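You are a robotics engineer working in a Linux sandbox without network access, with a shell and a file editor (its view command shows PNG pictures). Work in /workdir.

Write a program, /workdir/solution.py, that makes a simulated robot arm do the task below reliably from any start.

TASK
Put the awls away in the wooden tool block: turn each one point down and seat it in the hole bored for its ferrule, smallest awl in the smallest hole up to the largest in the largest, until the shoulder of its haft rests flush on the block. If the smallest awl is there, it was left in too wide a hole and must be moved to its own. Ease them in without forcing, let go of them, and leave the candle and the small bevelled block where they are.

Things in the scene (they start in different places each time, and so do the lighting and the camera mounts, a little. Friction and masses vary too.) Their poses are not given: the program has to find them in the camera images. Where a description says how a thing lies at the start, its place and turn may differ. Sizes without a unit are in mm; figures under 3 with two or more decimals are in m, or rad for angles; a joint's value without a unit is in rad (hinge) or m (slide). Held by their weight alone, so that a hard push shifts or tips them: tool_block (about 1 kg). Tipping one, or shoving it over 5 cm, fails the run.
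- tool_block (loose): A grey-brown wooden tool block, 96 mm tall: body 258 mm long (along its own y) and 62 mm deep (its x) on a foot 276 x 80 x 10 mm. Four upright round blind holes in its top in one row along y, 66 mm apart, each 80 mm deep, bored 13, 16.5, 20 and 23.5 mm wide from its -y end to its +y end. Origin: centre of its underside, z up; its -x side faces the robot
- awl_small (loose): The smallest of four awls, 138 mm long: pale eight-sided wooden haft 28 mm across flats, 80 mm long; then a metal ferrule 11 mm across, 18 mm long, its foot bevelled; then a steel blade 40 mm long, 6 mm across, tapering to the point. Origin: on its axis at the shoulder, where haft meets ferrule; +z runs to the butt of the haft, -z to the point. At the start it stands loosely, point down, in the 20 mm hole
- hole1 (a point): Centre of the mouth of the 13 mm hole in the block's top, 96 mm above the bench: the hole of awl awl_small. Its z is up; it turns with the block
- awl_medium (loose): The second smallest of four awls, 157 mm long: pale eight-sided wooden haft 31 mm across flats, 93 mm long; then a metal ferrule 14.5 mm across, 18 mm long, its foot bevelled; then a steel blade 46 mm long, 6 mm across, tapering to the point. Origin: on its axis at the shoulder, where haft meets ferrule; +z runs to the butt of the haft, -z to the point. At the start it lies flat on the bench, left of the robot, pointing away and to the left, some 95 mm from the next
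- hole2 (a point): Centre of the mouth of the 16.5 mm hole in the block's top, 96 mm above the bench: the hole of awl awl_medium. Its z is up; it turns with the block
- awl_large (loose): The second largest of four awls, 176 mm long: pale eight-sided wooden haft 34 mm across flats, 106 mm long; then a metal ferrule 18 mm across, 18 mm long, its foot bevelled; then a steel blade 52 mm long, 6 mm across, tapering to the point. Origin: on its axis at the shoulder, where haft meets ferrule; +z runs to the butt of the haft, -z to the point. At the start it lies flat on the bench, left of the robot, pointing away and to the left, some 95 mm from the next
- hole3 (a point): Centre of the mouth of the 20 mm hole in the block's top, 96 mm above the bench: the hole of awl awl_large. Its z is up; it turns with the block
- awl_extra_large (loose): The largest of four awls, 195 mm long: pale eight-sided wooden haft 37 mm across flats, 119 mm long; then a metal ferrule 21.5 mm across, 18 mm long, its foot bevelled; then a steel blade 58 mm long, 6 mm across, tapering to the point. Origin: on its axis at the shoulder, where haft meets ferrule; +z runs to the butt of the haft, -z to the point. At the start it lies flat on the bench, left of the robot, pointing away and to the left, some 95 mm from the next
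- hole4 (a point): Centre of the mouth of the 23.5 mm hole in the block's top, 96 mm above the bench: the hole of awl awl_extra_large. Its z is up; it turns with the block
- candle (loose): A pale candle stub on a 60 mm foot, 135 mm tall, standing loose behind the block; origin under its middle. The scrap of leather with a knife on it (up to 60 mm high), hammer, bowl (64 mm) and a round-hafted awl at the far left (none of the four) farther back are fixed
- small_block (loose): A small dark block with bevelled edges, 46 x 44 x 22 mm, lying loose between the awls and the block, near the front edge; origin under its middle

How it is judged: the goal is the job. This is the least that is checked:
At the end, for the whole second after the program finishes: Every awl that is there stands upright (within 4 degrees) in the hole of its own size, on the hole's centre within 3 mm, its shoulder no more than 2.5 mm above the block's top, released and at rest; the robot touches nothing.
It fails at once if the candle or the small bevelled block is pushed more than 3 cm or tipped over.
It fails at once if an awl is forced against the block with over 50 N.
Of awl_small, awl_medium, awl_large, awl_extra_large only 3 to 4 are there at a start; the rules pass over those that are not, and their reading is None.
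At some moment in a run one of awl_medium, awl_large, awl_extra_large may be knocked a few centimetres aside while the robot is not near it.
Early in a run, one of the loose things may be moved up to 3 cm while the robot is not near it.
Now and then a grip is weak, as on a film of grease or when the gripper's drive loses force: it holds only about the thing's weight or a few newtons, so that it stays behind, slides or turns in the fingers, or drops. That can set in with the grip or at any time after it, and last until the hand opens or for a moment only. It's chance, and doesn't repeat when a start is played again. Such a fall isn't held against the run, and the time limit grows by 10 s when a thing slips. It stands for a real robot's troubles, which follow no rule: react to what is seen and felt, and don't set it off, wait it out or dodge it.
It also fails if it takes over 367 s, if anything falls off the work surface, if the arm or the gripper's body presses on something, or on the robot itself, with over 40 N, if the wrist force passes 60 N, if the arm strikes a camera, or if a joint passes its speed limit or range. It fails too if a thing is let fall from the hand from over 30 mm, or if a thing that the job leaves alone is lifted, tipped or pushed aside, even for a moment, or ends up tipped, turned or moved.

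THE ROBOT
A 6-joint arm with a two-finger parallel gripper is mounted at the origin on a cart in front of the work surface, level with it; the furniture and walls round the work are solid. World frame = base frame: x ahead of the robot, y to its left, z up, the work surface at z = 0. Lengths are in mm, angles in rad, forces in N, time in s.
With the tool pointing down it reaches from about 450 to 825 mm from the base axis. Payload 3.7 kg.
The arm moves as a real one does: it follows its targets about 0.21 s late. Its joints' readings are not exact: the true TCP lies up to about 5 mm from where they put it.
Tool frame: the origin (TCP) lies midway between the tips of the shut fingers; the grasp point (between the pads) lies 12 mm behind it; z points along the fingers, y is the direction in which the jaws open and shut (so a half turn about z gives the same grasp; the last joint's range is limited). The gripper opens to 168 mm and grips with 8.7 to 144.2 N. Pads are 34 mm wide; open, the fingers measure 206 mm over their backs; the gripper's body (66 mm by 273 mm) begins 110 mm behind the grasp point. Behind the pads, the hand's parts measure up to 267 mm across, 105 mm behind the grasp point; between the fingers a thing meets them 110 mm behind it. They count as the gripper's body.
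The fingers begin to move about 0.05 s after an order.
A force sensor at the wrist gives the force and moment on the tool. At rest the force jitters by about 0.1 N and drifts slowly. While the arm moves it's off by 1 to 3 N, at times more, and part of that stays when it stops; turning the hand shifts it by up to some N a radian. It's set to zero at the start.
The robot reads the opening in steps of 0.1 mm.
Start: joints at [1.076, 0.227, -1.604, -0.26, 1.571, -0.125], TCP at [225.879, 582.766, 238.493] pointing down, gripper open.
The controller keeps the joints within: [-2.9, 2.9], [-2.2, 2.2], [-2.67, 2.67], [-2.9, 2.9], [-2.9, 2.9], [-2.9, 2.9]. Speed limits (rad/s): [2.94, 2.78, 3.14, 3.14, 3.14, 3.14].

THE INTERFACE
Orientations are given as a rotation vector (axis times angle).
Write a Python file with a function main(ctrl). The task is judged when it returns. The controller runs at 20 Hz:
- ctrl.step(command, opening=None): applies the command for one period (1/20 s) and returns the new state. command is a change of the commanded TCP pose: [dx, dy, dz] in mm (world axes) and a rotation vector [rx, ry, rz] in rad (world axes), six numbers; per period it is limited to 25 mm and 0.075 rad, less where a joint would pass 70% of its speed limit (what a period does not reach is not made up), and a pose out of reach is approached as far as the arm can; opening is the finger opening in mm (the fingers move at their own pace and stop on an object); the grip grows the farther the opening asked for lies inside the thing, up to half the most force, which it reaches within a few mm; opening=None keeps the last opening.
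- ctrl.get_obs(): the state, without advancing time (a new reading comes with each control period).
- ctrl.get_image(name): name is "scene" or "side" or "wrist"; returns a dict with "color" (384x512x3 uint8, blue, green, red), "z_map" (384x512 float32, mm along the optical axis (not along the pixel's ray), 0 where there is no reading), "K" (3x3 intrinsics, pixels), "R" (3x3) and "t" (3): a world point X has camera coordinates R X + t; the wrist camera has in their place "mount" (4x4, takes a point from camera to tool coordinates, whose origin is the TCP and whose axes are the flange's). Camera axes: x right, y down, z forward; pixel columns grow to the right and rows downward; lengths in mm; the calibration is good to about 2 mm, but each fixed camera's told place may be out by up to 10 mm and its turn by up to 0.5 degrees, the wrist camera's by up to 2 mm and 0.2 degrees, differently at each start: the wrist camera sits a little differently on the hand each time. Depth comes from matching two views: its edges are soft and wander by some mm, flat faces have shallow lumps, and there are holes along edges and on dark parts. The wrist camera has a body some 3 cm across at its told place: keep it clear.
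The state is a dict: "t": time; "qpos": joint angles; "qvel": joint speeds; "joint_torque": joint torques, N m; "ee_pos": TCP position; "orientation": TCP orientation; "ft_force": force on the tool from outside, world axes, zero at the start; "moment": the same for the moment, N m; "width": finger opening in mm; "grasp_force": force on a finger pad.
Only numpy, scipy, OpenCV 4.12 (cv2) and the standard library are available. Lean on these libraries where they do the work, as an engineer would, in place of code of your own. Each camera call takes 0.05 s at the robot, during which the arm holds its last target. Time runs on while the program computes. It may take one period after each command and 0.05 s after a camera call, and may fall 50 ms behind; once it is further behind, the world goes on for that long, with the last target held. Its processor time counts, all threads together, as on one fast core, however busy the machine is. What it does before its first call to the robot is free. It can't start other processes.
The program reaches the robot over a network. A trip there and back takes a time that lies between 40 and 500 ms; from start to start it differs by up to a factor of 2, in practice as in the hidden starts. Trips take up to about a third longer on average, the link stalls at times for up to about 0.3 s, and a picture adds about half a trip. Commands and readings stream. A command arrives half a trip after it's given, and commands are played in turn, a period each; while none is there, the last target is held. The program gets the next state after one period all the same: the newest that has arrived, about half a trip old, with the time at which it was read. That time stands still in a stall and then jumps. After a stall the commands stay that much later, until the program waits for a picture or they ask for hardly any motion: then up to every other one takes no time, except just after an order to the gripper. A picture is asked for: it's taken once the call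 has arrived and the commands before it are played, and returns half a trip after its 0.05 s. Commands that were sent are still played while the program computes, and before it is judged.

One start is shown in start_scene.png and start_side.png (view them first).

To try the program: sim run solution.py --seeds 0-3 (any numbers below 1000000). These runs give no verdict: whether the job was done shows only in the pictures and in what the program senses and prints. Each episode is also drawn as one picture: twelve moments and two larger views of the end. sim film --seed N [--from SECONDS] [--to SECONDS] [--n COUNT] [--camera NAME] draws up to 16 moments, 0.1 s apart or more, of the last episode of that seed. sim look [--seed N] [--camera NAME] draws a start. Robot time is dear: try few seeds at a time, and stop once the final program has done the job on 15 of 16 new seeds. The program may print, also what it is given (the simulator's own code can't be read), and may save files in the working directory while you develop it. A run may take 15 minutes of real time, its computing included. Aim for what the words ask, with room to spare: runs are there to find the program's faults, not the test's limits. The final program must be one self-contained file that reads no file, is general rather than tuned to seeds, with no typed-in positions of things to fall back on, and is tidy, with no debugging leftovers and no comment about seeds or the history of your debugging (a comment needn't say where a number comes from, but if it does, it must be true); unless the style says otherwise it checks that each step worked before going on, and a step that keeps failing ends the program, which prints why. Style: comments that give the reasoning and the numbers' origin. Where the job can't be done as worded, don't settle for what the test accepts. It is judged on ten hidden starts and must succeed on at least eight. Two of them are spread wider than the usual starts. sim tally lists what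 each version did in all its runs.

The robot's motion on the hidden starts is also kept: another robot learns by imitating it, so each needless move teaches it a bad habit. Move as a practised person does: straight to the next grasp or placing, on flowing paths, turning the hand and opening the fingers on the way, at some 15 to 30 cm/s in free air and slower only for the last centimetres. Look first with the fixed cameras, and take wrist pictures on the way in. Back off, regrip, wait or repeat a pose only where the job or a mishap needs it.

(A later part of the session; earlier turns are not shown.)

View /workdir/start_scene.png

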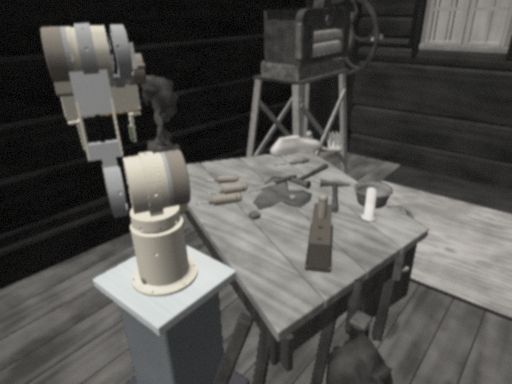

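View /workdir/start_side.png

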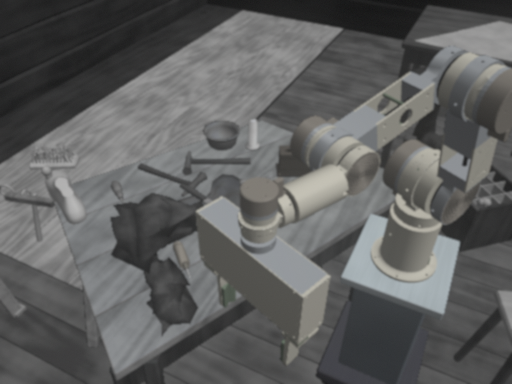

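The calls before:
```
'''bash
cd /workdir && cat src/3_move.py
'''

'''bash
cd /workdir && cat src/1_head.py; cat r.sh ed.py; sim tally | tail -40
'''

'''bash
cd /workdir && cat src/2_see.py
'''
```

```text
# ---------------------------------------------------------------- moving

CRUISE = 280.0    # mm/s in free air
TURN_RATE = 1.1   # rad/s; the controller allows 1.5
BLEND = np.hanning(11)[1:-1] / np.hanning(11).sum()


def path(start, legs):
    """Poses, one a period, along legs of (pose, speed), with corners and ends rounded."""
    knots = np.array([start] + [pose for pose, _ in legs])
    moves = np.diff(knots, axis=0)
    times = np.maximum(np.linalg.norm(moves[:, :3], axis=1) / [speed for _, speed in legs],
                       np.linalg.norm(moves[:, 3:], axis=1) / TURN_RATE)
    times = np.r_[0, np.cumsum(times + 1e-6)]
    for _ in range(3):
        clock = np.arange(-4, np.ceil(times[-1] / PERIOD) + 5) * PERIOD
        poses = np.column_stack([np.interp(clock, times, knot) for knot in knots.T])
        poses = convolve1d(poses, BLEND, axis=0, mode="nearest")[1:]
        # The controller drops whatever asks over 70% of a joint's speed limit.
        load = (abs(wrap(np.diff(arm_shape(poses)[0], axis=0))) / PERIOD / JOINT_SPEED).max()
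        if not load > 0.62:
            break
        times *= load / 0.58
    return poses


class Arm:
    """Streams poses to the controller and keeps track of what was commanded."""

    def __init__(self, ctrl):
        self.ctrl = ctrl
        self.state = ctrl.get_obs()
        self.pose = make_pose(self.state["ee_pos"], Rotation.from_rotvec(self.state["orientation"]), 0)
        self.opening = MAX_OPENING
        self.holding = False
        self.picked_at = None  # the pose of the last pick, until the hand has left it
        self.rest = self.force  # what the force sensor showed when last free and at rest

    @property
    def reading(self):
        turn = Rotation.from_rotvec(self.state["orientation"])
        return make_pose(self.state["ee_pos"], turn, self.pose[3])

    @property
    def force(self):
        return np.array(self.state["ft_force"])

    def step(self, pose):
        turn = (rotation(pose) * rotation(self.pose).inv()).as_rotvec()
        self.state = self.ctrl.step(np.r_[pose[:3] - self.pose[:3], turn], self.opening)
        self.pose = pose

    def wait(self, periods):
        for _ in range(periods):
            self.step(self.pose)

    @property
    def lag(self):
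        """How far the last reading is from the commanded pose; a turn counts at 25 cm."""
        return np.linalg.norm((self.pose - self.reading) * [1, 1, 1, 250, 250, 250])

    @property
    def lost(self):
        """The fingers have closed up to their order, so nothing is left between them."""
        return self.holding and self.state["grasp_force"] < 0.5 and self.state["width"] < self.opening + 0.1

    @property
    def weak(self):
        """A firm grip reads 72 N; one that has given way was seen to read 1 to 9 N."""
        return self.state["grasp_force"] < 12

    def follow(self, poses, most_force=15.0):
        """Run along a path; back up on meeting something, and stop if the load is lost."""
        pushed = weak = 0
        for i, pose in enumerate(poses):
            stride = pose - self.pose
            self.step(pose)
            pushed = pushed + 1 if np.linalg.norm(self.force - self.rest) > most_force else 0
            if pushed >= 2:
                # The reading is about ten periods old, so that much of the path is taken back.
                for earlier in poses[max(i - 12, 0):i][::-1]:
                    self.step(earlier)
                raise Setback("the hand met something")
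            if self.picked_at is not None and np.linalg.norm((self.reading - self.picked_at)[:3]) > 12:
                self.picked_at = None
            weak = weak + 1 if self.picked_at is not None and self.weak else 0
            if self.lost or weak >= 2:
                for share in (0.75, 0.5, 0.25):
                    self.step(self.pose + share * stride)
                raise WeakGrip("the grip is weak") if weak else Setback("it slipped from the fingers")

    def press(self, goal, most_force):
        """Move straight to a nearby goal until something resists; True if it got there.

        The arm yields about 1 mm to 6 N.  As the command never leads the last reading by
        over 4 mm, the force stays near 25 N at worst, however late the readings are.
        """
        start, length = self.pose, np.linalg.norm(goal[:3] - self.pose[:3]) + 1e-6
        direction, done = (goal - start) / length, 0.0
        for _ in range(int(60 + 8 * length)):
            reached = (self.reading - start)[:3] @ direction[:3]
            if -(self.force - self.rest) @ direction[:3] > most_force:
                self.step(start + min(done, reached) * direction)
                return False
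            if reached > length - 1.5:
                return True
            if self.lost:
                raise Setback("it slipped from the fingers")
            done = max(done, min(done + np.clip(0.3 * (reached + 5.5 - done), 0, 0.8), reached + 4, length))
            self.step(start + done * direction)
        return False

    def settle(self, within=2.5):
        """Wait until the arm is read so near its target."""
        for _ in range(40):
            if self.lag < within:
                break
            self.wait(1)
        if self.lag < 2.5:
            self.rest = self.force

    def look(self, camera="wrist", within=4.0):
        """A picture.  The call takes a trip to arrive, in which the arm covers the last 4 mm."""
        self.settle(within)
        image = self.ctrl.get_image(camera)
        self.state = self.ctrl.get_obs()
        if self.lag < 4:
            self.rest = self.force
        return View(image, self.reading, self.state["width"])

    def grip(self, width):
        """Close firmly on a haft of about the given width; returns the width felt, or None."""
        self.opening, self.holding = width - 12, False
        last = self.state
        for i in range(60):
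            self.wait(1)
            now = self.state
            if now["width"] < self.opening + 1:
                break
            if i > 5 and now["t"] > last["t"] and now["grasp_force"] > 0.1 and last["width"] - now["width"] < 0.3:
                self.holding = True
                return now["width"]
            last = now
        return None

    def ease_grip(self, width):
        """Hold with about 20 N (measured: 44 N for each mm inside, and the pads give a little),
        so that an awl which meets the block slides rather than being forced."""
        self.opening = width - 0.6

    def release(self, opening):
        """Open the fingers; commands play in turn, so a short wait orders what follows."""
        self.opening, self.holding, self.picked_at = opening, False, None
        self.wait(3)
```

```text
"""Put the awls away in the tool block.

An awl is gripped obliquely, at about 55 degrees to the fingers.  The hand then leans 35
degrees to pick it off the bench and 55 degrees the other way to hold it point down, and
in that pose the wrist camera sees point and hole in one picture, so that the errors of
the joint readings and of the camera mount cancel.  The wrist force guides the ferrule in.

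Lengths are in mm, angles in rad.  A hand pose is (x, y, z, yaw, tilt, roll): the tool's
x axis heads along yaw, and a positive tilt swings the fingertips towards that heading.
"""
from dataclasses import dataclass, replace
from functools import cache
from itertools import product

import cv2
import numpy as np
from scipy.ndimage import convolve1d
from scipy.optimize import least_squares
from scipy.spatial.distance import cdist
from scipy.spatial.transform import Rotation

cv2.setNumThreads(1)
UP = np.array([0.0, 0.0, 1.0])
PERIOD = 0.05

# Sizes from the task description, smallest awl first.
NAMES = ("small", "medium", "large", "extra large")
HAFT_WIDTH = (28.0, 31.0, 34.0, 37.0)
HAFT_LENGTH = (80.0, 93.0, 106.0, 119.0)
FERRULE_WIDTH = (11.0, 14.5, 18.0, 21.5)
FERRULE_LENGTH = 18.0
BLADE_LENGTH = (40.0, 46.0, 52.0, 58.0)
HOLE_WIDTH = (13.0, 16.5, 20.0, 23.5)
HOLE_ALONG = (-99.0, -33.0, 33.0, 99.0)
BLOCK_LENGTH, BLOCK_DEPTH, BLOCK_HEIGHT = 258.0, 62.0, 96.0
MAX_OPENING = 168.0
JOINT_RANGE = np.array([2.9, 2.2, 2.67, 2.9, 2.9, 2.9])
JOINT_SPEED = np.array([2.94, 2.78, 3.14, 3.14, 3.14, 3.14])

# Link lengths, fitted to logged joint angles and TCP poses.
SHOULDER_HEIGHT, SIDE_OFFSET = 309.58, 78.0
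UPPER_ARM, FOREARM, WRIST_LINK, TOOL_LENGTH = 334.6, 325.74, 230.16, 313.39
CAMERA = np.array([99.0, 16.5, -220.0])  # the wrist camera's told place, in the tool frame


class Setback(Exception):
    """A step did not work; looking again and retrying may."""


class WeakGrip(Setback):
    """The grip gave way before the awl had left its place."""


class Failure(Exception):
    """The job cannot be finished."""


# ---------------------------------------------------------------- geometry

def unit(v):
    return v / np.linalg.norm(v)


def heading(yaw):
    return np.array([np.cos(yaw), np.sin(yaw), 0.0])


def wrap(angle, near=0.0):
    return (angle - near + np.pi) % (2 * np.pi) - np.pi + near


def rotation(pose):
    """Tool rotation of one pose or of an array of poses."""
    return Rotation.from_euler("ZYX", pose[..., 3:] * [1, -1, 1] + [0, 0, np.pi])


def make_pose(position, turn, near_yaw):
    yaw, pitch, roll = turn.as_euler("ZYX")
    return np.r_[position, wrap(yaw, near_yaw), -pitch, wrap(roll - np.pi)]


def shifted(pose, offset):
    return pose + np.r_[offset, 0.0, 0.0, 0.0]


def backed_off(pose, distance):
    """The pose drawn back along the fingers."""
    return shifted(pose, -distance * rotation(pose).apply(UP))


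def to_tool(pose, points):
    return (points - pose[:3]) @ rotation(pose).as_matrix()


def thinned(points, most):
    return points[::len(points) // most + 1]


def voxels(points, cell, least=1):
    """One point for each cell of a grid that holds at least `least` points."""
    keys = (np.floor(points / cell).astype(np.int64) + 2048) @ [1, 4096, 4096 ** 2]
    _, first, count = np.unique(keys, return_index=True, return_counts=True)
    return points[first[count >= least]]


@dataclass
class Awl:
    size: int
    shoulder: np.ndarray
    axis: np.ndarray  # unit vector from the shoulder towards the point

    @property
    def radius(self):
        return 0.514 * HAFT_WIDTH[self.size]  # mean radius of an octagon

    @property
    def reach(self):
        """Distance from the shoulder to the point."""
        return FERRULE_LENGTH + BLADE_LENGTH[self.size]

    @property
    def middle(self):
        return self.at(-HAFT_LENGTH[self.size] / 2)

    def at(self, along):
        return self.shoulder + np.multiply.outer(along, self.axis)

    def coordinates(self, points):
        """Distances of points along the axis and from it."""
        along = (points - self.shoulder) @ self.axis
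        return along, np.linalg.norm(points - self.at(along), axis=-1)

    def covers(self, points, margin):
        along, off = self.coordinates(points)
        return ((along > -HAFT_LENGTH[self.size] - margin) & (along < self.reach + margin)
                & (off < self.radius + margin))

    def balls(self):
        """The awl as rows of (x, y, z, radius)."""
        haft = np.linspace(self.radius * 0.6 - HAFT_LENGTH[self.size], -self.radius * 0.6, 9)
        blade = np.linspace(10, self.reach, 6)
        return np.c_[self.at(np.r_[haft, blade]), [self.radius] * 9 + [8] + [3] * 5]

    def in_tool(self, pose):
        return Awl(self.size, to_tool(pose, self.shoulder), rotation(pose).inv().apply(self.axis))

    def in_world(self, pose):
        turn = rotation(pose)
        return Awl(self.size, pose[:3] + turn.apply(self.shoulder), turn.apply(self.axis))


@dataclass
class Block:
    top: np.ndarray  # centre of the top face
    yaw: float       # heading of the row, from the smallest hole to the largest

    @property
    def frame(self):
        """Rows: across the row, along it, up."""
        return np.array([heading(self.yaw - np.pi / 2), heading(self.yaw), UP])

    def hole(self, size):
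        return self.top + HOLE_ALONG[size] * heading(self.yaw)

    def local(self, points):
        return (points - self.top) @ self.frame.T

    def covers(self, points, margin):
        p = self.local(points)
        return ((abs(p[..., 0]) < BLOCK_DEPTH / 2 + margin) & (p[..., 2] < min(margin, 8))
                & (abs(p[..., 1]) < BLOCK_LENGTH / 2 + margin))

    def surface(self):
        grid = np.meshgrid(np.linspace(-0.5, 0.5, 4) * BLOCK_DEPTH,
                           np.linspace(-0.5, 0.5, 14) * BLOCK_LENGTH, [0, -25, -50, -75])
        return self.top + np.stack(grid, -1).reshape(-1, 3) @ self.frame


# ---------------------------------------------------------------- the arm's body

def arm_shape(poses):
    """Joint angles (NaN out of reach) and the places of elbow, fourth joint and wrist."""
    turns = rotation(poses)
    wrist = poses[:, :3] - TOOL_LENGTH * turns.apply(UP)
    with np.errstate(invalid="ignore"):
        q1 = (np.arctan2(wrist[:, 1], wrist[:, 0])
              - np.arcsin(SIDE_OFFSET / np.hypot(wrist[:, 0], wrist[:, 1])))
        out = np.c_[np.cos(q1), np.sin(q1), 0 * q1]
        side = np.cross(UP, out)
        tool = turns.as_matrix()
        fingers = tool[:, :, 2]
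        q5 = np.arccos(-np.sum(fingers * side, 1))
        q6 = np.arctan2(-np.sum(tool[:, :, 0] * side, 1), -np.sum(tool[:, :, 1] * side, 1))
        pitch = np.arctan2(-fingers[:, 2], np.sum(fingers * out, 1))
        pitch = wrap(pitch, np.pi / 2)
        fourth = wrist - WRIST_LINK * (np.sin(pitch)[:, None] * out + np.outer(np.cos(pitch), UP))
        r, h = np.sum(fourth * out, 1), fourth[:, 2] - SHOULDER_HEIGHT
        bend = np.arccos((r * r + h * h - UPPER_ARM ** 2 - FOREARM ** 2) / (2 * UPPER_ARM * FOREARM))
    q2 = np.arctan2(r, h) - np.arctan2(FOREARM * np.sin(bend), UPPER_ARM + FOREARM * np.cos(bend))
    elbow = (UPPER_ARM * np.sin(q2)[:, None] * out + SIDE_OFFSET * side
             + np.outer(SHOULDER_HEIGHT + UPPER_ARM * np.cos(q2), UP))
    return np.c_[q1, q2, -bend, pitch - q2 - bend, q5, q6], elbow, fourth, wrist


def feasible(poses, least_bend=0.6):
    """Whether the arm can take all the poses, with some room at every limit.

    An elbow bent by 0.6 leaves 3 cm of reach in hand for corrections.
    """
    q, _, fourth, _ = arm_shape(poses)
    beside_base = (np.hypot(fourth[:, 0], fourth[:, 1]) < 200) & (fourth[:, 2] < 440)
    return bool(np.all(abs(q) < JOINT_RANGE - 0.04)
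                and np.all(abs(np.diff(q[:, 5])) < np.pi)  # the last joint cannot wrap round
                and np.all(q[:, 2] < -least_bend)
                and np.all(np.sin(q[:, 4]) > 0.25)         # short of the wrist singularity
                and np.all(fourth[:, 2] > 110) and not beside_base.any())


def hand_boxes(opening):
    """(centre, half size) in the tool frame, with y folded onto its positive side.

    Finger, gripper body, wrist camera and last joint: from the task description, the
    camera's told mount and depth pictures of the hand.
    """
    return np.array([[[0, opening / 2 + 9.5, -61], [17, 9.5, 61]],
                     [[0, 0, -186], [33, 137, 69]],
                     [[70, 0, -220], [50, 35, 20]],
                     [[0, 0, -325], [45, 45, 75]]], np.float32)


def hand_distance(local, opening):
    """Signed distance from the hand of points given in the tool frame."""
    x, y, z = (np.ascontiguousarray(local[..., i], np.float32) for i in range(3))
    best = np.inf
    for centre, half in hand_boxes(opening):
        d = [abs(v - c) - h for v, c, h in zip((x, abs(y), z), centre, half)]
        inside = np.minimum(np.maximum(np.maximum(d[0], d[1]), d[2]), 0)
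        best = np.minimum(best, np.sqrt(sum(np.maximum(v, 0) ** 2 for v in d)) + inside)
    return best


def segment_distance(points, a, b):
    share = np.clip((points - a) @ (b - a) / ((b - a) @ (b - a)), 0, 1)
    return np.linalg.norm(points - a - np.outer(share, b - a), axis=1)


def on_robot(points, pose, opening):
    """Which of a fixed camera's points belong to the robot."""
    elbow, fourth, wrist = (p[0] for p in arm_shape(pose[None])[1:])
    links = ((-400 * UP, SHOULDER_HEIGHT * UP, 190), (SHOULDER_HEIGHT * UP, elbow, 210),
             (elbow, fourth, 160), (fourth, wrist, 90))
    hit = hand_distance(to_tool(pose, points), opening) < 35
    for a, b, radius in links:
        hit |= segment_distance(points, a, b) < radius
    return hit


def clearance(poses, opening, obstacles, held=None):
    """Least room left between the obstacles (rows of x, y, z, radius) and hand or load."""
    _, _, fourth, wrist = arm_shape(poses)
    room = np.inf
    for pose, turn, joint, top in zip(poses, rotation(poses).as_matrix(), fourth, wrist):
        boxes = hand_boxes(opening)[1:]
        lowest = pose[2] + boxes[:, 0] @ turn[2] - boxes[:, 1] @ abs(turn[2])
        room = min(room, lowest.min() - 15)
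        if held:
            room = min(room, pose[2] + turn[2] @ held.at(held.reach) - 10)
        near = obstacles[np.linalg.norm(obstacles[:, :3] - (pose[:3] + top) / 2, axis=1) < 400]
        if not len(near):
            continue
        local = (near[:, :3] - pose[:3]) @ turn
        gap = np.minimum(hand_distance(local, opening), segment_distance(near[:, :3], joint, top) - 70)
        if held:
            for end, radius in ((-HAFT_LENGTH[held.size] + 10, held.radius), (held.reach, 6)):
                gap = np.minimum(gap, segment_distance(local, held.shoulder, held.at(end)) - radius)
        room = min(room, (gap - near[:, 3]).min())
    return room


sim run dev.py --seeds $1 2>&1 | sed 's/array//g;s/np.float64//g;s/, dtype=float32//g;s/  */ /g' | grep -v -e printed: -e "drawn, pic"
class Ed:
    def __init__(s,f):s.f='src/'+f;s.s=open(s.f).read()
    def __enter__(s):return s
    def __exit__(s,t,*a):
        if t is None:open(s.f,'w').write(s.s)
    def rep(s,a,b):
        assert a in s.s,a
        s.s=s.s.replace(a,b)
    def cut(s,a,b,new):
        i=s.s.index(a);j=s.s.index(b,i) if b else len(s.s);s.s=s.s[:i]+new+s.s[j:]
versions 1-2: 3 runs
version 3, ex1.py: 1 runs, on seeds 0; peak wrist force 3 N, highest fall 0 mm, largest shift of a thing to be left alone 0 mm
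version 4, ex2.py: 10 runs, on seeds 1-10; peak wrist force 3 N, highest fall 0 mm, largest shift of a thing to be left alone 0 mm
version 5, dev.py: 1 runs, on seeds 0; peak wrist force 35 N, highest fall 5 mm, largest shift of a thing to be left alone 0 mm
version 6, dev.py: 2 runs, on seeds 0-1; peak wrist force 22 N, highest fall 0 mm, largest shift of a thing to be left alone 0 mm
version 7, dev.py: 4 runs, on seeds 4,7,25,33; peak wrist force 21 N, highest fall 0 mm, largest shift of a thing to be left alone 0 mm
version 8, dev.py: 2 runs, on seeds 25,33; peak wrist force 8 N, highest fall 0 mm, largest shift of a thing to be left alone 0 mm
version 9, dev.py: 4 runs, on seeds 8,19,26,33; peak wrist force 31 N, highest fall 29 mm, largest shift of a thing to be left alone 0 mm
version 10, dev.py: 3 runs, on seeds 4,19,26; peak wrist force 14 N, highest fall 0 mm, largest shift of a thing to be left alone 0 mm
version 11, dev2.py: 1 runs, on seeds 0; peak wrist force 27 N, highest fall 7 mm, largest shift of a thing to be left alone 0 mm
version 12, dev2.py: 1 runs, on seeds 1; peak wrist force 62 N, highest fall 1 mm, largest shift of a thing to be left alone 0 mm
version 13, dev2.py: 1 runs, on seeds 1; peak wrist force 10 N, highest fall 3 mm, largest shift of a thing to be left alone 4 mm
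version 14, dev.py: 6 runs, on seeds 100-105; peak wrist force 18 N, highest fall 0 mm, largest shift of a thing to be left alone 0 mm
The program as it stands hasn't run.
```

```text
# ---------------------------------------------------------------- seeing

FAINTEST = 0.012  # least usable difference in warmth: four times a picture's noise


class View:
    """A picture with its pixels placed in the world; `pose` is the hand's."""

    def __init__(self, image, pose, opening):
        self.pose, self.opening = pose, opening
        self.K, self.depth = image["K"], image["z_map"]
        self.on_wrist = "mount" in image
        if self.on_wrist:
            turn = rotation(pose).as_matrix()
            self.turn = turn @ image["mount"][:3, :3]
            self.eye = pose[:3] + turn @ image["mount"][:3, 3]
        else:
            self.turn, self.eye = image["R"].T, -image["t"] @ image["R"]
        v, u = np.indices(self.depth.shape, np.float32)
        lift = (self.turn @ np.linalg.inv(self.K)).astype(np.float32)
        self.points = cv2.transform(cv2.merge([u * self.depth, v * self.depth, self.depth]),
                                    np.c_[lift, self.eye])
        self.valid = self.depth > 0
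        self.colour = cv2.GaussianBlur(image["color"].astype(np.float32), (0, 0), 0.8)
        self.grey = cv2.cvtColor(self.colour, cv2.COLOR_BGR2GRAY)

        # Warmth is red over blue, counted from the bench's: hafts and block are brownish.
        height = self.points[..., 2]
        bench = self.valid & (abs(height) < 15)
        if bench.sum() < 500:
            bench = self.valid
        self.warmth = (self.colour[..., 2] - self.colour[..., 0]) / (self.grey + 5)
        self.warmth -= np.median(thinned(self.warmth[bench], 3000))
        self.bench_points = thinned(self.points[bench], 6000)

    def bench_level(self, place):
        """The bench's height near a place, as this camera sees it."""
        distance = np.linalg.norm(self.bench_points[:, :2] - place[:2], axis=1)
        return float(np.median(self.bench_points[np.argsort(distance)[:600], 2]))

    def project(self, points):
        """Pixels and depths of world points."""
        p = (points - self.eye) @ self.turn @ self.K.T
        return (p[..., :2] / np.maximum(p[..., 2:], 1)).astype(np.float32), p[..., 2]

    def sample(self, picture, grid, mode=cv2.INTER_LINEAR):
        """A picture's values at a 2-D grid of world points; 0 outside the picture."""
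        return cv2.remap(picture, self.project(grid)[0], None, mode)

    def smooth(self):
        """Pixels away from depth edges, where readings float between two surfaces."""
        step = cv2.morphologyEx(self.depth, cv2.MORPH_GRADIENT, np.ones((3, 3)))
        return self.valid & (step < 0.02 * self.depth)

    def robot(self, mask):
        """The pixels of a mask that show the robot."""
        points, hit = self.points[mask], np.zeros_like(mask)
        if self.on_wrist:
            hit[mask] = hand_distance(to_tool(self.pose, points), self.opening) < 8
        else:
            hit[mask] = on_robot(points, self.pose, self.opening)
        return hit

    def over_bench(self, low, high):
        x, y, z = cv2.split(self.points)
        return self.valid & (z > low) & (z < high) & (np.hypot(x, y) < 1000) & (x > 100)


def blobs(mask, least):
    """The connected parts of a mask with at least so many pixels, largest first."""
    _, labels, stats, _ = cv2.connectedComponentsWithStats(mask.astype(np.uint8))
    area = stats[1:, cv2.CC_STAT_AREA]
    return [labels == i + 1 for i in np.argsort(-area) if area[i] >= least]


def plane_grid(origin, down, right, rows, columns):
    return origin + np.multiply.outer(rows, down)[:, None] + np.multiply.outer(columns, right)


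def find_block(view):
    """The block's rough pose in a fixed camera's picture, and the warmth of its wood."""
    mask = view.over_bench(55, 125) & view.smooth()
    mask &= ~view.robot(mask)
    mask = cv2.morphologyEx(np.uint8(mask), cv2.MORPH_CLOSE, np.ones((3, 3))).astype(bool) & view.valid
    for blob in blobs(mask, 200):
        points, warmth = view.points[blob], view.warmth[blob]
        level = view.bench_level(points.mean(0)) + BLOCK_HEIGHT
        keep = abs(points[:, 2] - level) < 12
        if keep.sum() < 150:
            continue
        wood = float(np.median(warmth[keep]))
        points = points[keep & (warmth > wood - 0.04)]  # not the candle, if it merges with it
        row = np.r_[np.linalg.eigh(np.cov(points[:, :2].T))[1][:, 1], 0]
        # The block's -x side faces the robot, so its +y end lies anticlockwise.
        row *= np.sign(np.cross(points.mean(0), row)[2])
        block = Block(level * UP, np.arctan2(row[1], row[0]))
        low, high = np.percentile(block.local(points)[:, :2], [1.5, 98.5], axis=0)
        if 120 < high[1] - low[1] < 320 and high[0] - low[0] < 110:
            # The standing awl may hide the far end, so the length is counted from the near one.
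            half = BLOCK_LENGTH / 2 - 4
            along = low[1] + half if block.local(view.eye)[1] < low[1] + half else high[1] - half
            return replace(block, top=block.top + [(low[0] + high[0]) / 2, along] @ block.frame[:2]), wood
    raise Failure("the tool block is not to be seen")


def fit_block(view, block):
    """Fit the top face's rectangle to a wrist picture; None if too little of it shows."""
    tolerance = 3.0
    points = thinned(view.points[view.valid & (abs(view.points[..., 2] - block.top[2]) < 22)], 5000)
    local = block.local(points)
    heights = points[(abs(local[:, 0]) < 60) & (abs(local[:, 1]) < 160), 2]
    if len(heights) < 100:
        return None
    count, edges = np.histogram(heights, 20)
    level = np.median(heights[abs(heights - edges[count.argmax():][:2].mean()) < tolerance])

    # +1 where a ray ends on the top's plane, -1 where it passes through, 0 where it is
    # blocked or where the depth merely droops towards an edge.
    above = view.points[..., 2] - level
    through = (above < -40) | ((above < -2 * tolerance) & view.smooth())
    vote = np.float32(view.valid & (abs(above) < tolerance)) - (view.valid & through)
    rows, columns = np.arange(-200, 201, 2.0), np.arange(-100, 101, 2.0)
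    box = (int(BLOCK_DEPTH / 2), int(BLOCK_LENGTH / 2))
    best, centre = -np.inf, np.r_[block.top[:2], level]
    for steps in (np.arange(-16, 17, 4.0), np.arange(-3, 3.1, 1.0)):
        for yaw in block.yaw + np.radians(steps):
            grid = plane_grid(centre, heading(yaw), heading(yaw - np.pi / 2), rows, columns)
            score = cv2.boxFilter(view.sample(vote, grid), -1, box, normalize=False, borderType=cv2.BORDER_CONSTANT)
            score -= 0.01 * (rows[:, None] ** 2 + columns ** 2)  # an unseen end stays put
            _, peak, _, (j, i) = cv2.minMaxLoc(score)
            if peak > best:
                best, block = peak, Block(grid[i, j], yaw)
    return block if best > 600 else None  # the whole top is 4000 cells


def find_hole(view, block, size):
    """Centre of a hole's mouth from its rim in a wrist picture, or None if it is hidden."""
    centre, radius = block.hole(size), HOLE_WIDTH[size] / 2
    near = view.points[view.valid & (abs(view.points[..., 2] - centre[2]) < 2.5)]
    distance = np.linalg.norm(near - centre, axis=1)
    near = near[(distance > radius + 6) & (distance < 60) & (abs(block.local(near)[:, 0]) < 24)]
    if len(near) < 200:
        return None
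    centre[2] = np.median(near[:, 2])

    # The top is laid flat.  The strong edge, light or dark, is that of the bore as far as it
    # shows through the countersink, which in wrist pictures is 1.4 mm wide and 1.9 mm deep.
    cell, reach = 0.25, 60
    ticks = np.arange(-radius - 19, radius + 19, cell)
    flat = view.sample(np.log(view.grey + 5), plane_grid(centre, block.frame[1], block.frame[0], ticks, ticks))
    gx, gy = (cv2.Sobel(flat, -1, *order) for order in ((1, 0), (0, 1)))
    eye = block.frame @ (view.eye - centre)
    bore = 1.9 * eye[:2] / eye[2]
    angles = np.linspace(0, 2 * np.pi, 48, endpoint=False)
    score = np.zeros((2 * reach + 1,) * 2, np.float32)
    for c, s in zip(np.cos(angles), np.sin(angles)):
        edge = bore + radius * np.array([c, s])
        if np.linalg.norm(edge) > radius + 1.4:
            edge = (radius + 1.4) * np.array([c, s])
        x, y = (cv2.getRectSubPix(g, score.shape, tuple((edge - ticks[0]) / cell)) for g in (gx, gy))
        radial = abs(c * x + s * y) - abs(c * y - s * x)
        score += np.sqrt(np.clip(radial, 0, 0.5)) / len(angles)
    _, peak, _, (j, i) = cv2.minMaxLoc(score)
    mouth = centre + cell * ((i - reach) * block.frame[1] + (j - reach) * block.frame[0])
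    ring = mouth + (radius + 2) * np.c_[np.cos(angles), np.sin(angles), 0 * angles][None]
    shown = abs(view.sample(view.depth, ring, cv2.INTER_NEAREST) - view.project(ring)[1]) < 12
    return mouth if peak > 0.24 and shown.mean() > 0.65 else None


def fit_haft(points, awl, stiffness=0.0):
    """Lay the haft's cylinder through depth points; `stiffness` (mm/rad) holds its direction."""
    points = thinned(points, 400).astype(float)
    pivot = float(np.mean(awl.coordinates(points)[0]))
    across = np.linalg.svd(awl.axis[None])[2][1:]

    def moved(x):
        axis = unit(awl.axis + x[2:] @ across / 50)
        return Awl(awl.size, awl.at(pivot) + x[:2] @ across - pivot * axis, axis)

    def misfit(x):
        return np.r_[moved(x).coordinates(points)[1] - awl.radius, stiffness * x[2:] / 50]

    return moved(least_squares(misfit, np.zeros(4), loss="soft_l1", f_scale=0.7, max_nfev=12).x)


def match_silhouette(view, vote, rough):
    """The awl whose outline best fits the voted pixels along a rough axis, or None."""
    sight = unit(view.eye - rough.shoulder)
    across = unit(np.cross(rough.axis, sight))
    slant = abs(sight @ rough.axis) / np.linalg.norm(np.cross(sight, rough.axis))
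    grid = plane_grid(rough.shoulder, rough.axis, across, np.arange(-190, 191.0), np.arange(-26, 27.0))
    strip = view.sample(vote, grid)
    along, off = np.mgrid[-135:136.0, -21:22.0]

    def cylinder(start, end, radius, end_share=1.0):
        bulge = slant * np.sqrt(np.maximum(radius ** 2 - off ** 2, 0))  # rims seen at a slant
        return (abs(off) < radius) & (along > start - end_share * bulge) & (along < end + bulge)

    fits = []
    for size in range(4):
        awl, half = replace(rough, size=size), HAFT_LENGTH[size] / 2
        shape = np.float32(cylinder(2 - half, half, awl.radius, 0.6)  # the butt is rounded
                           | cylinder(half, half + FERRULE_LENGTH, FERRULE_WIDTH[size] / 2))
        for sign in (1, -1):
            _, score, _, (j, i) = cv2.minMaxLoc(cv2.matchTemplate(strip, shape[::sign], cv2.TM_CCORR))
            shoulder = grid[i + 135, j + 21] + sign * half * rough.axis
            fits.append((score, score / shape.sum(), sign, Awl(size, shoulder, sign * rough.axis)))
    score, share, sign, awl = max(fits, key=lambda fit: fit[0])
    reversed_score = max(fit[0] for fit in fits if fit[2] != sign)
    # Only the ferrule (200 mm^2 or more) tells the two ends apart.
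    return awl if share > 0.6 and score - reversed_score > 50 else None


def is_round(view, awl):
    """Whether the depth picture shows a haft's curve where the awl is thought to be."""
    across = unit(np.cross(awl.axis, view.eye - awl.shoulder))
    front = np.cross(across, awl.axis)
    angles = np.radians([-50, -25, 0, 25, 50])
    arc = awl.radius * (np.outer(np.cos(angles), front) + np.outer(np.sin(angles), across))
    grid = awl.at(np.linspace(14 - HAFT_LENGTH[awl.size], -6, 20))[:, None] + arc
    depth = view.sample(view.depth, grid, cv2.INTER_NEAREST)
    error = (depth - view.project(grid)[1])[depth > 0]
    error = error[error > -25]  # a finger may be in the way
    return len(error) > 35 and np.mean(abs(error) < 3.5) > 0.76  # awls gave 0.89 or more, leather 0.64


def woody(view, wood):
    """Pixels that may be wood of warmth `wood`; grey things are some 0.07 cooler."""
    return view.warmth > (max(wood / 2, wood - 0.045) if wood > 2 * FAINTEST else wood - 0.03)


def find_lying(view, wood, block, standing):
    """The awls that lie about in a wrist picture."""
    raised = view.over_bench(10, 150)
    other = view.robot(raised)
    other[raised] |= block.covers(view.points[raised], 14)
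    for awl in standing:
        other[raised] |= awl.covers(view.points[raised], 10)
    other |= view.valid & (view.points[..., 2] > 150)
    other = cv2.dilate(np.uint8(other), np.ones((7, 7))) > 0
    height = view.points[..., 2] - np.median(view.bench_points[:, 2])
    candidate = woody(view, wood) & ~other & ((height > 8) | ~view.valid)

    # Cores of hafts: well inside the outline and convex, which parts two that touch.
    depth = cv2.medianBlur(view.depth, 5)
    convex = cv2.blur(depth, (5, 5)) < cv2.blur(depth, (21, 21))
    inner = cv2.erode(np.uint8(candidate), np.ones((7, 7))) > 0
    awls = []
    for core in blobs(inner & raised & convex & (height > 18), 250):
        points = view.points[core]
        centre = points.mean(0).astype(float)
        if any(awl.covers(centre, 5) for awl in awls):
            continue
        axis = np.linalg.eigh(np.cov(points.T))[1][:, 2]
        awl = fit_haft(points, Awl(2, centre + 14 * unit(centre - view.eye), axis))
        # Colour gives the sharper outline, unless the light leaves wood and bench alike.
        warmth = np.median(view.warmth[core])
        if abs(warmth) > FAINTEST:
            shape = view.warmth / warmth > 0.55
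        else:
            shape = cv2.medianBlur(np.uint8(view.valid & (height > 14)), 5) > 0
        awl = match_silhouette(view, np.where(other, 0, 2 * shape - 1).astype(np.float32), awl)
        if awl is None:
            continue
        along = awl.coordinates(points)[0]
        points = points[(along < -6) & (along > 14 - HAFT_LENGTH[awl.size])]
        if len(points) < 100:
            continue
        awl = fit_haft(points, awl)
        if not is_round(view, awl):
            continue
        rest = view.bench_level(centre) + HAFT_WIDTH[awl.size] / 2
        if abs(awl.axis[2]) < 0.06 and abs(awl.middle[2] - rest) < 4:  # flat on the bench
            awl = Awl(awl.size, np.r_[awl.shoulder[:2], rest], unit(awl.axis * [1, 1, 0]))
        awls.append(awl)
    return awls


def find_standing(view, block, hole, size):
    """The awl of a given size that stands or leans in a hole, from a wrist picture."""
    mouth = block.hole(hole)
    mask = view.smooth() & view.over_bench(mouth[2] + 12, mouth[2] + 150)
    points = view.points[mask & ~view.robot(mask)]
    off = np.linalg.norm(points[:, :2] - mouth[:2], axis=1)
    close = points[off < 36]
    if len(close) < 200:
        return None
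    awl = Awl(size, mouth, -UP)
    for margin in (8, 4):
        awl = fit_haft(close, awl, stiffness=20)
        along, off = awl.coordinates(points)
        close = points[(off < awl.radius + margin) & (along > 14 - HAFT_LENGTH[size])]
        if len(close) < 200 or awl.axis[2] > -0.7:
            return None
    butt = np.percentile(along[off < awl.radius + 2], 0.3)
    return replace(awl, shoulder=awl.at(butt + HAFT_LENGTH[size]))


def find_spots(view, wood, block, standing):
    """Centres of the patches that may be hafts lying about, in a fixed camera's picture."""
    level = np.median(view.bench_points[:, 2])
    mask = view.over_bench(level + (10 if wood < 0.045 else -5), 150) & woody(view, wood)
    mask &= view.grey > 0.6 * np.median(view.grey[view.over_bench(-15, 15)])  # hafts are pale
    mask &= ~view.robot(mask)
    points = view.points[mask]
    local = block.local(points)
    known = block.covers(points, 30) | ((points[:, 2] > level + 75) & (abs(local[:, 0]) > 60))
    for awl in standing:
        known |= awl.covers(points, 35)
    mask[mask] = ~known
    mask = cv2.morphologyEx(np.uint8(mask), cv2.MORPH_OPEN, np.ones((3, 3))) > 0
    patches = [view.points[blob] for blob in blobs(mask, 25)]
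    return [p.mean(0) for p in patches
            if np.median(p[:, 2]) > level + 10 and np.linalg.norm(p.mean(0)[:2]) < 880]


def find_clutter(view, block):
    """Points of the things away from the block that stand higher than a lying awl."""
    mask = view.over_bench(np.median(view.bench_points[:, 2]) + 42, 650) & view.smooth()
    points = view.points[mask & ~view.robot(mask)]
    local = block.local(points)
    return voxels(points[(abs(local[:, 0]) > 60) | (abs(local[:, 1]) > 170)], 20, 2)


def find_held(view, size, block, standing):
    """The awl between the fingers in the tool frame, and whether its ferrule was seen."""
    points = view.points[view.smooth() & (view.depth < 400) & (view.points[..., 2] > block.top[2] + 10)]
    for awl in standing:
        points = points[~awl.covers(points, 6)]
    points = to_tool(view.pose, points)
    awl = Awl(size, np.zeros(3), UP)
    between = (abs(points[:, 1]) < 0.65 * awl.radius + 2) & (points[:, 2] > -112)
    points = points[between & (np.linalg.norm(points, axis=1) < 140)]
    if len(points) < 300:
        return None, False

    # The pads keep the axis in the tool's x-z plane; a vote finds its angle and offset there.
    # The range of angles ends where the camera looks along the awl.
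    few = thinned(points, 1500)
    bulge = np.sqrt(np.maximum(awl.radius ** 2 - few[:, 1] ** 2, 0))
    best = 0
    for angle in np.radians(np.arange(-22, 156, 3)):
        normal = np.array([np.cos(angle), 0, -np.sin(angle)])
        count, edges = np.histogram(few @ normal - bulge, 30, (-45, 45))
        if count.max() > best:
            best = count.max()
            offset = edges[count.argmax()] + 1.5
            awl = Awl(size, offset * normal, np.array([np.sin(angle), 0, np.cos(angle)]))
    for margin in (4, 2):
        surface = points[abs(awl.coordinates(points)[1] - awl.radius) < margin]
        if len(surface) < 200:
            return None, False
        along = awl.coordinates(surface)[0]
        end = np.percentile(along, 99)
        awl = fit_haft(surface[(along < end - 4) & (along > end + 16 - HAFT_LENGTH[size])], awl, 20)
    along, off = awl.coordinates(points)
    end = np.percentile(along[abs(off - awl.radius) < 1.5], 99.5) + 3.0  # the rim is rounded
    ferrule = (abs(along - end - 12) < 6) & (abs(off - FERRULE_WIDTH[size] / 2) < 2.5)
    return replace(awl, shoulder=awl.at(end)), ferrule.sum() > 25
```

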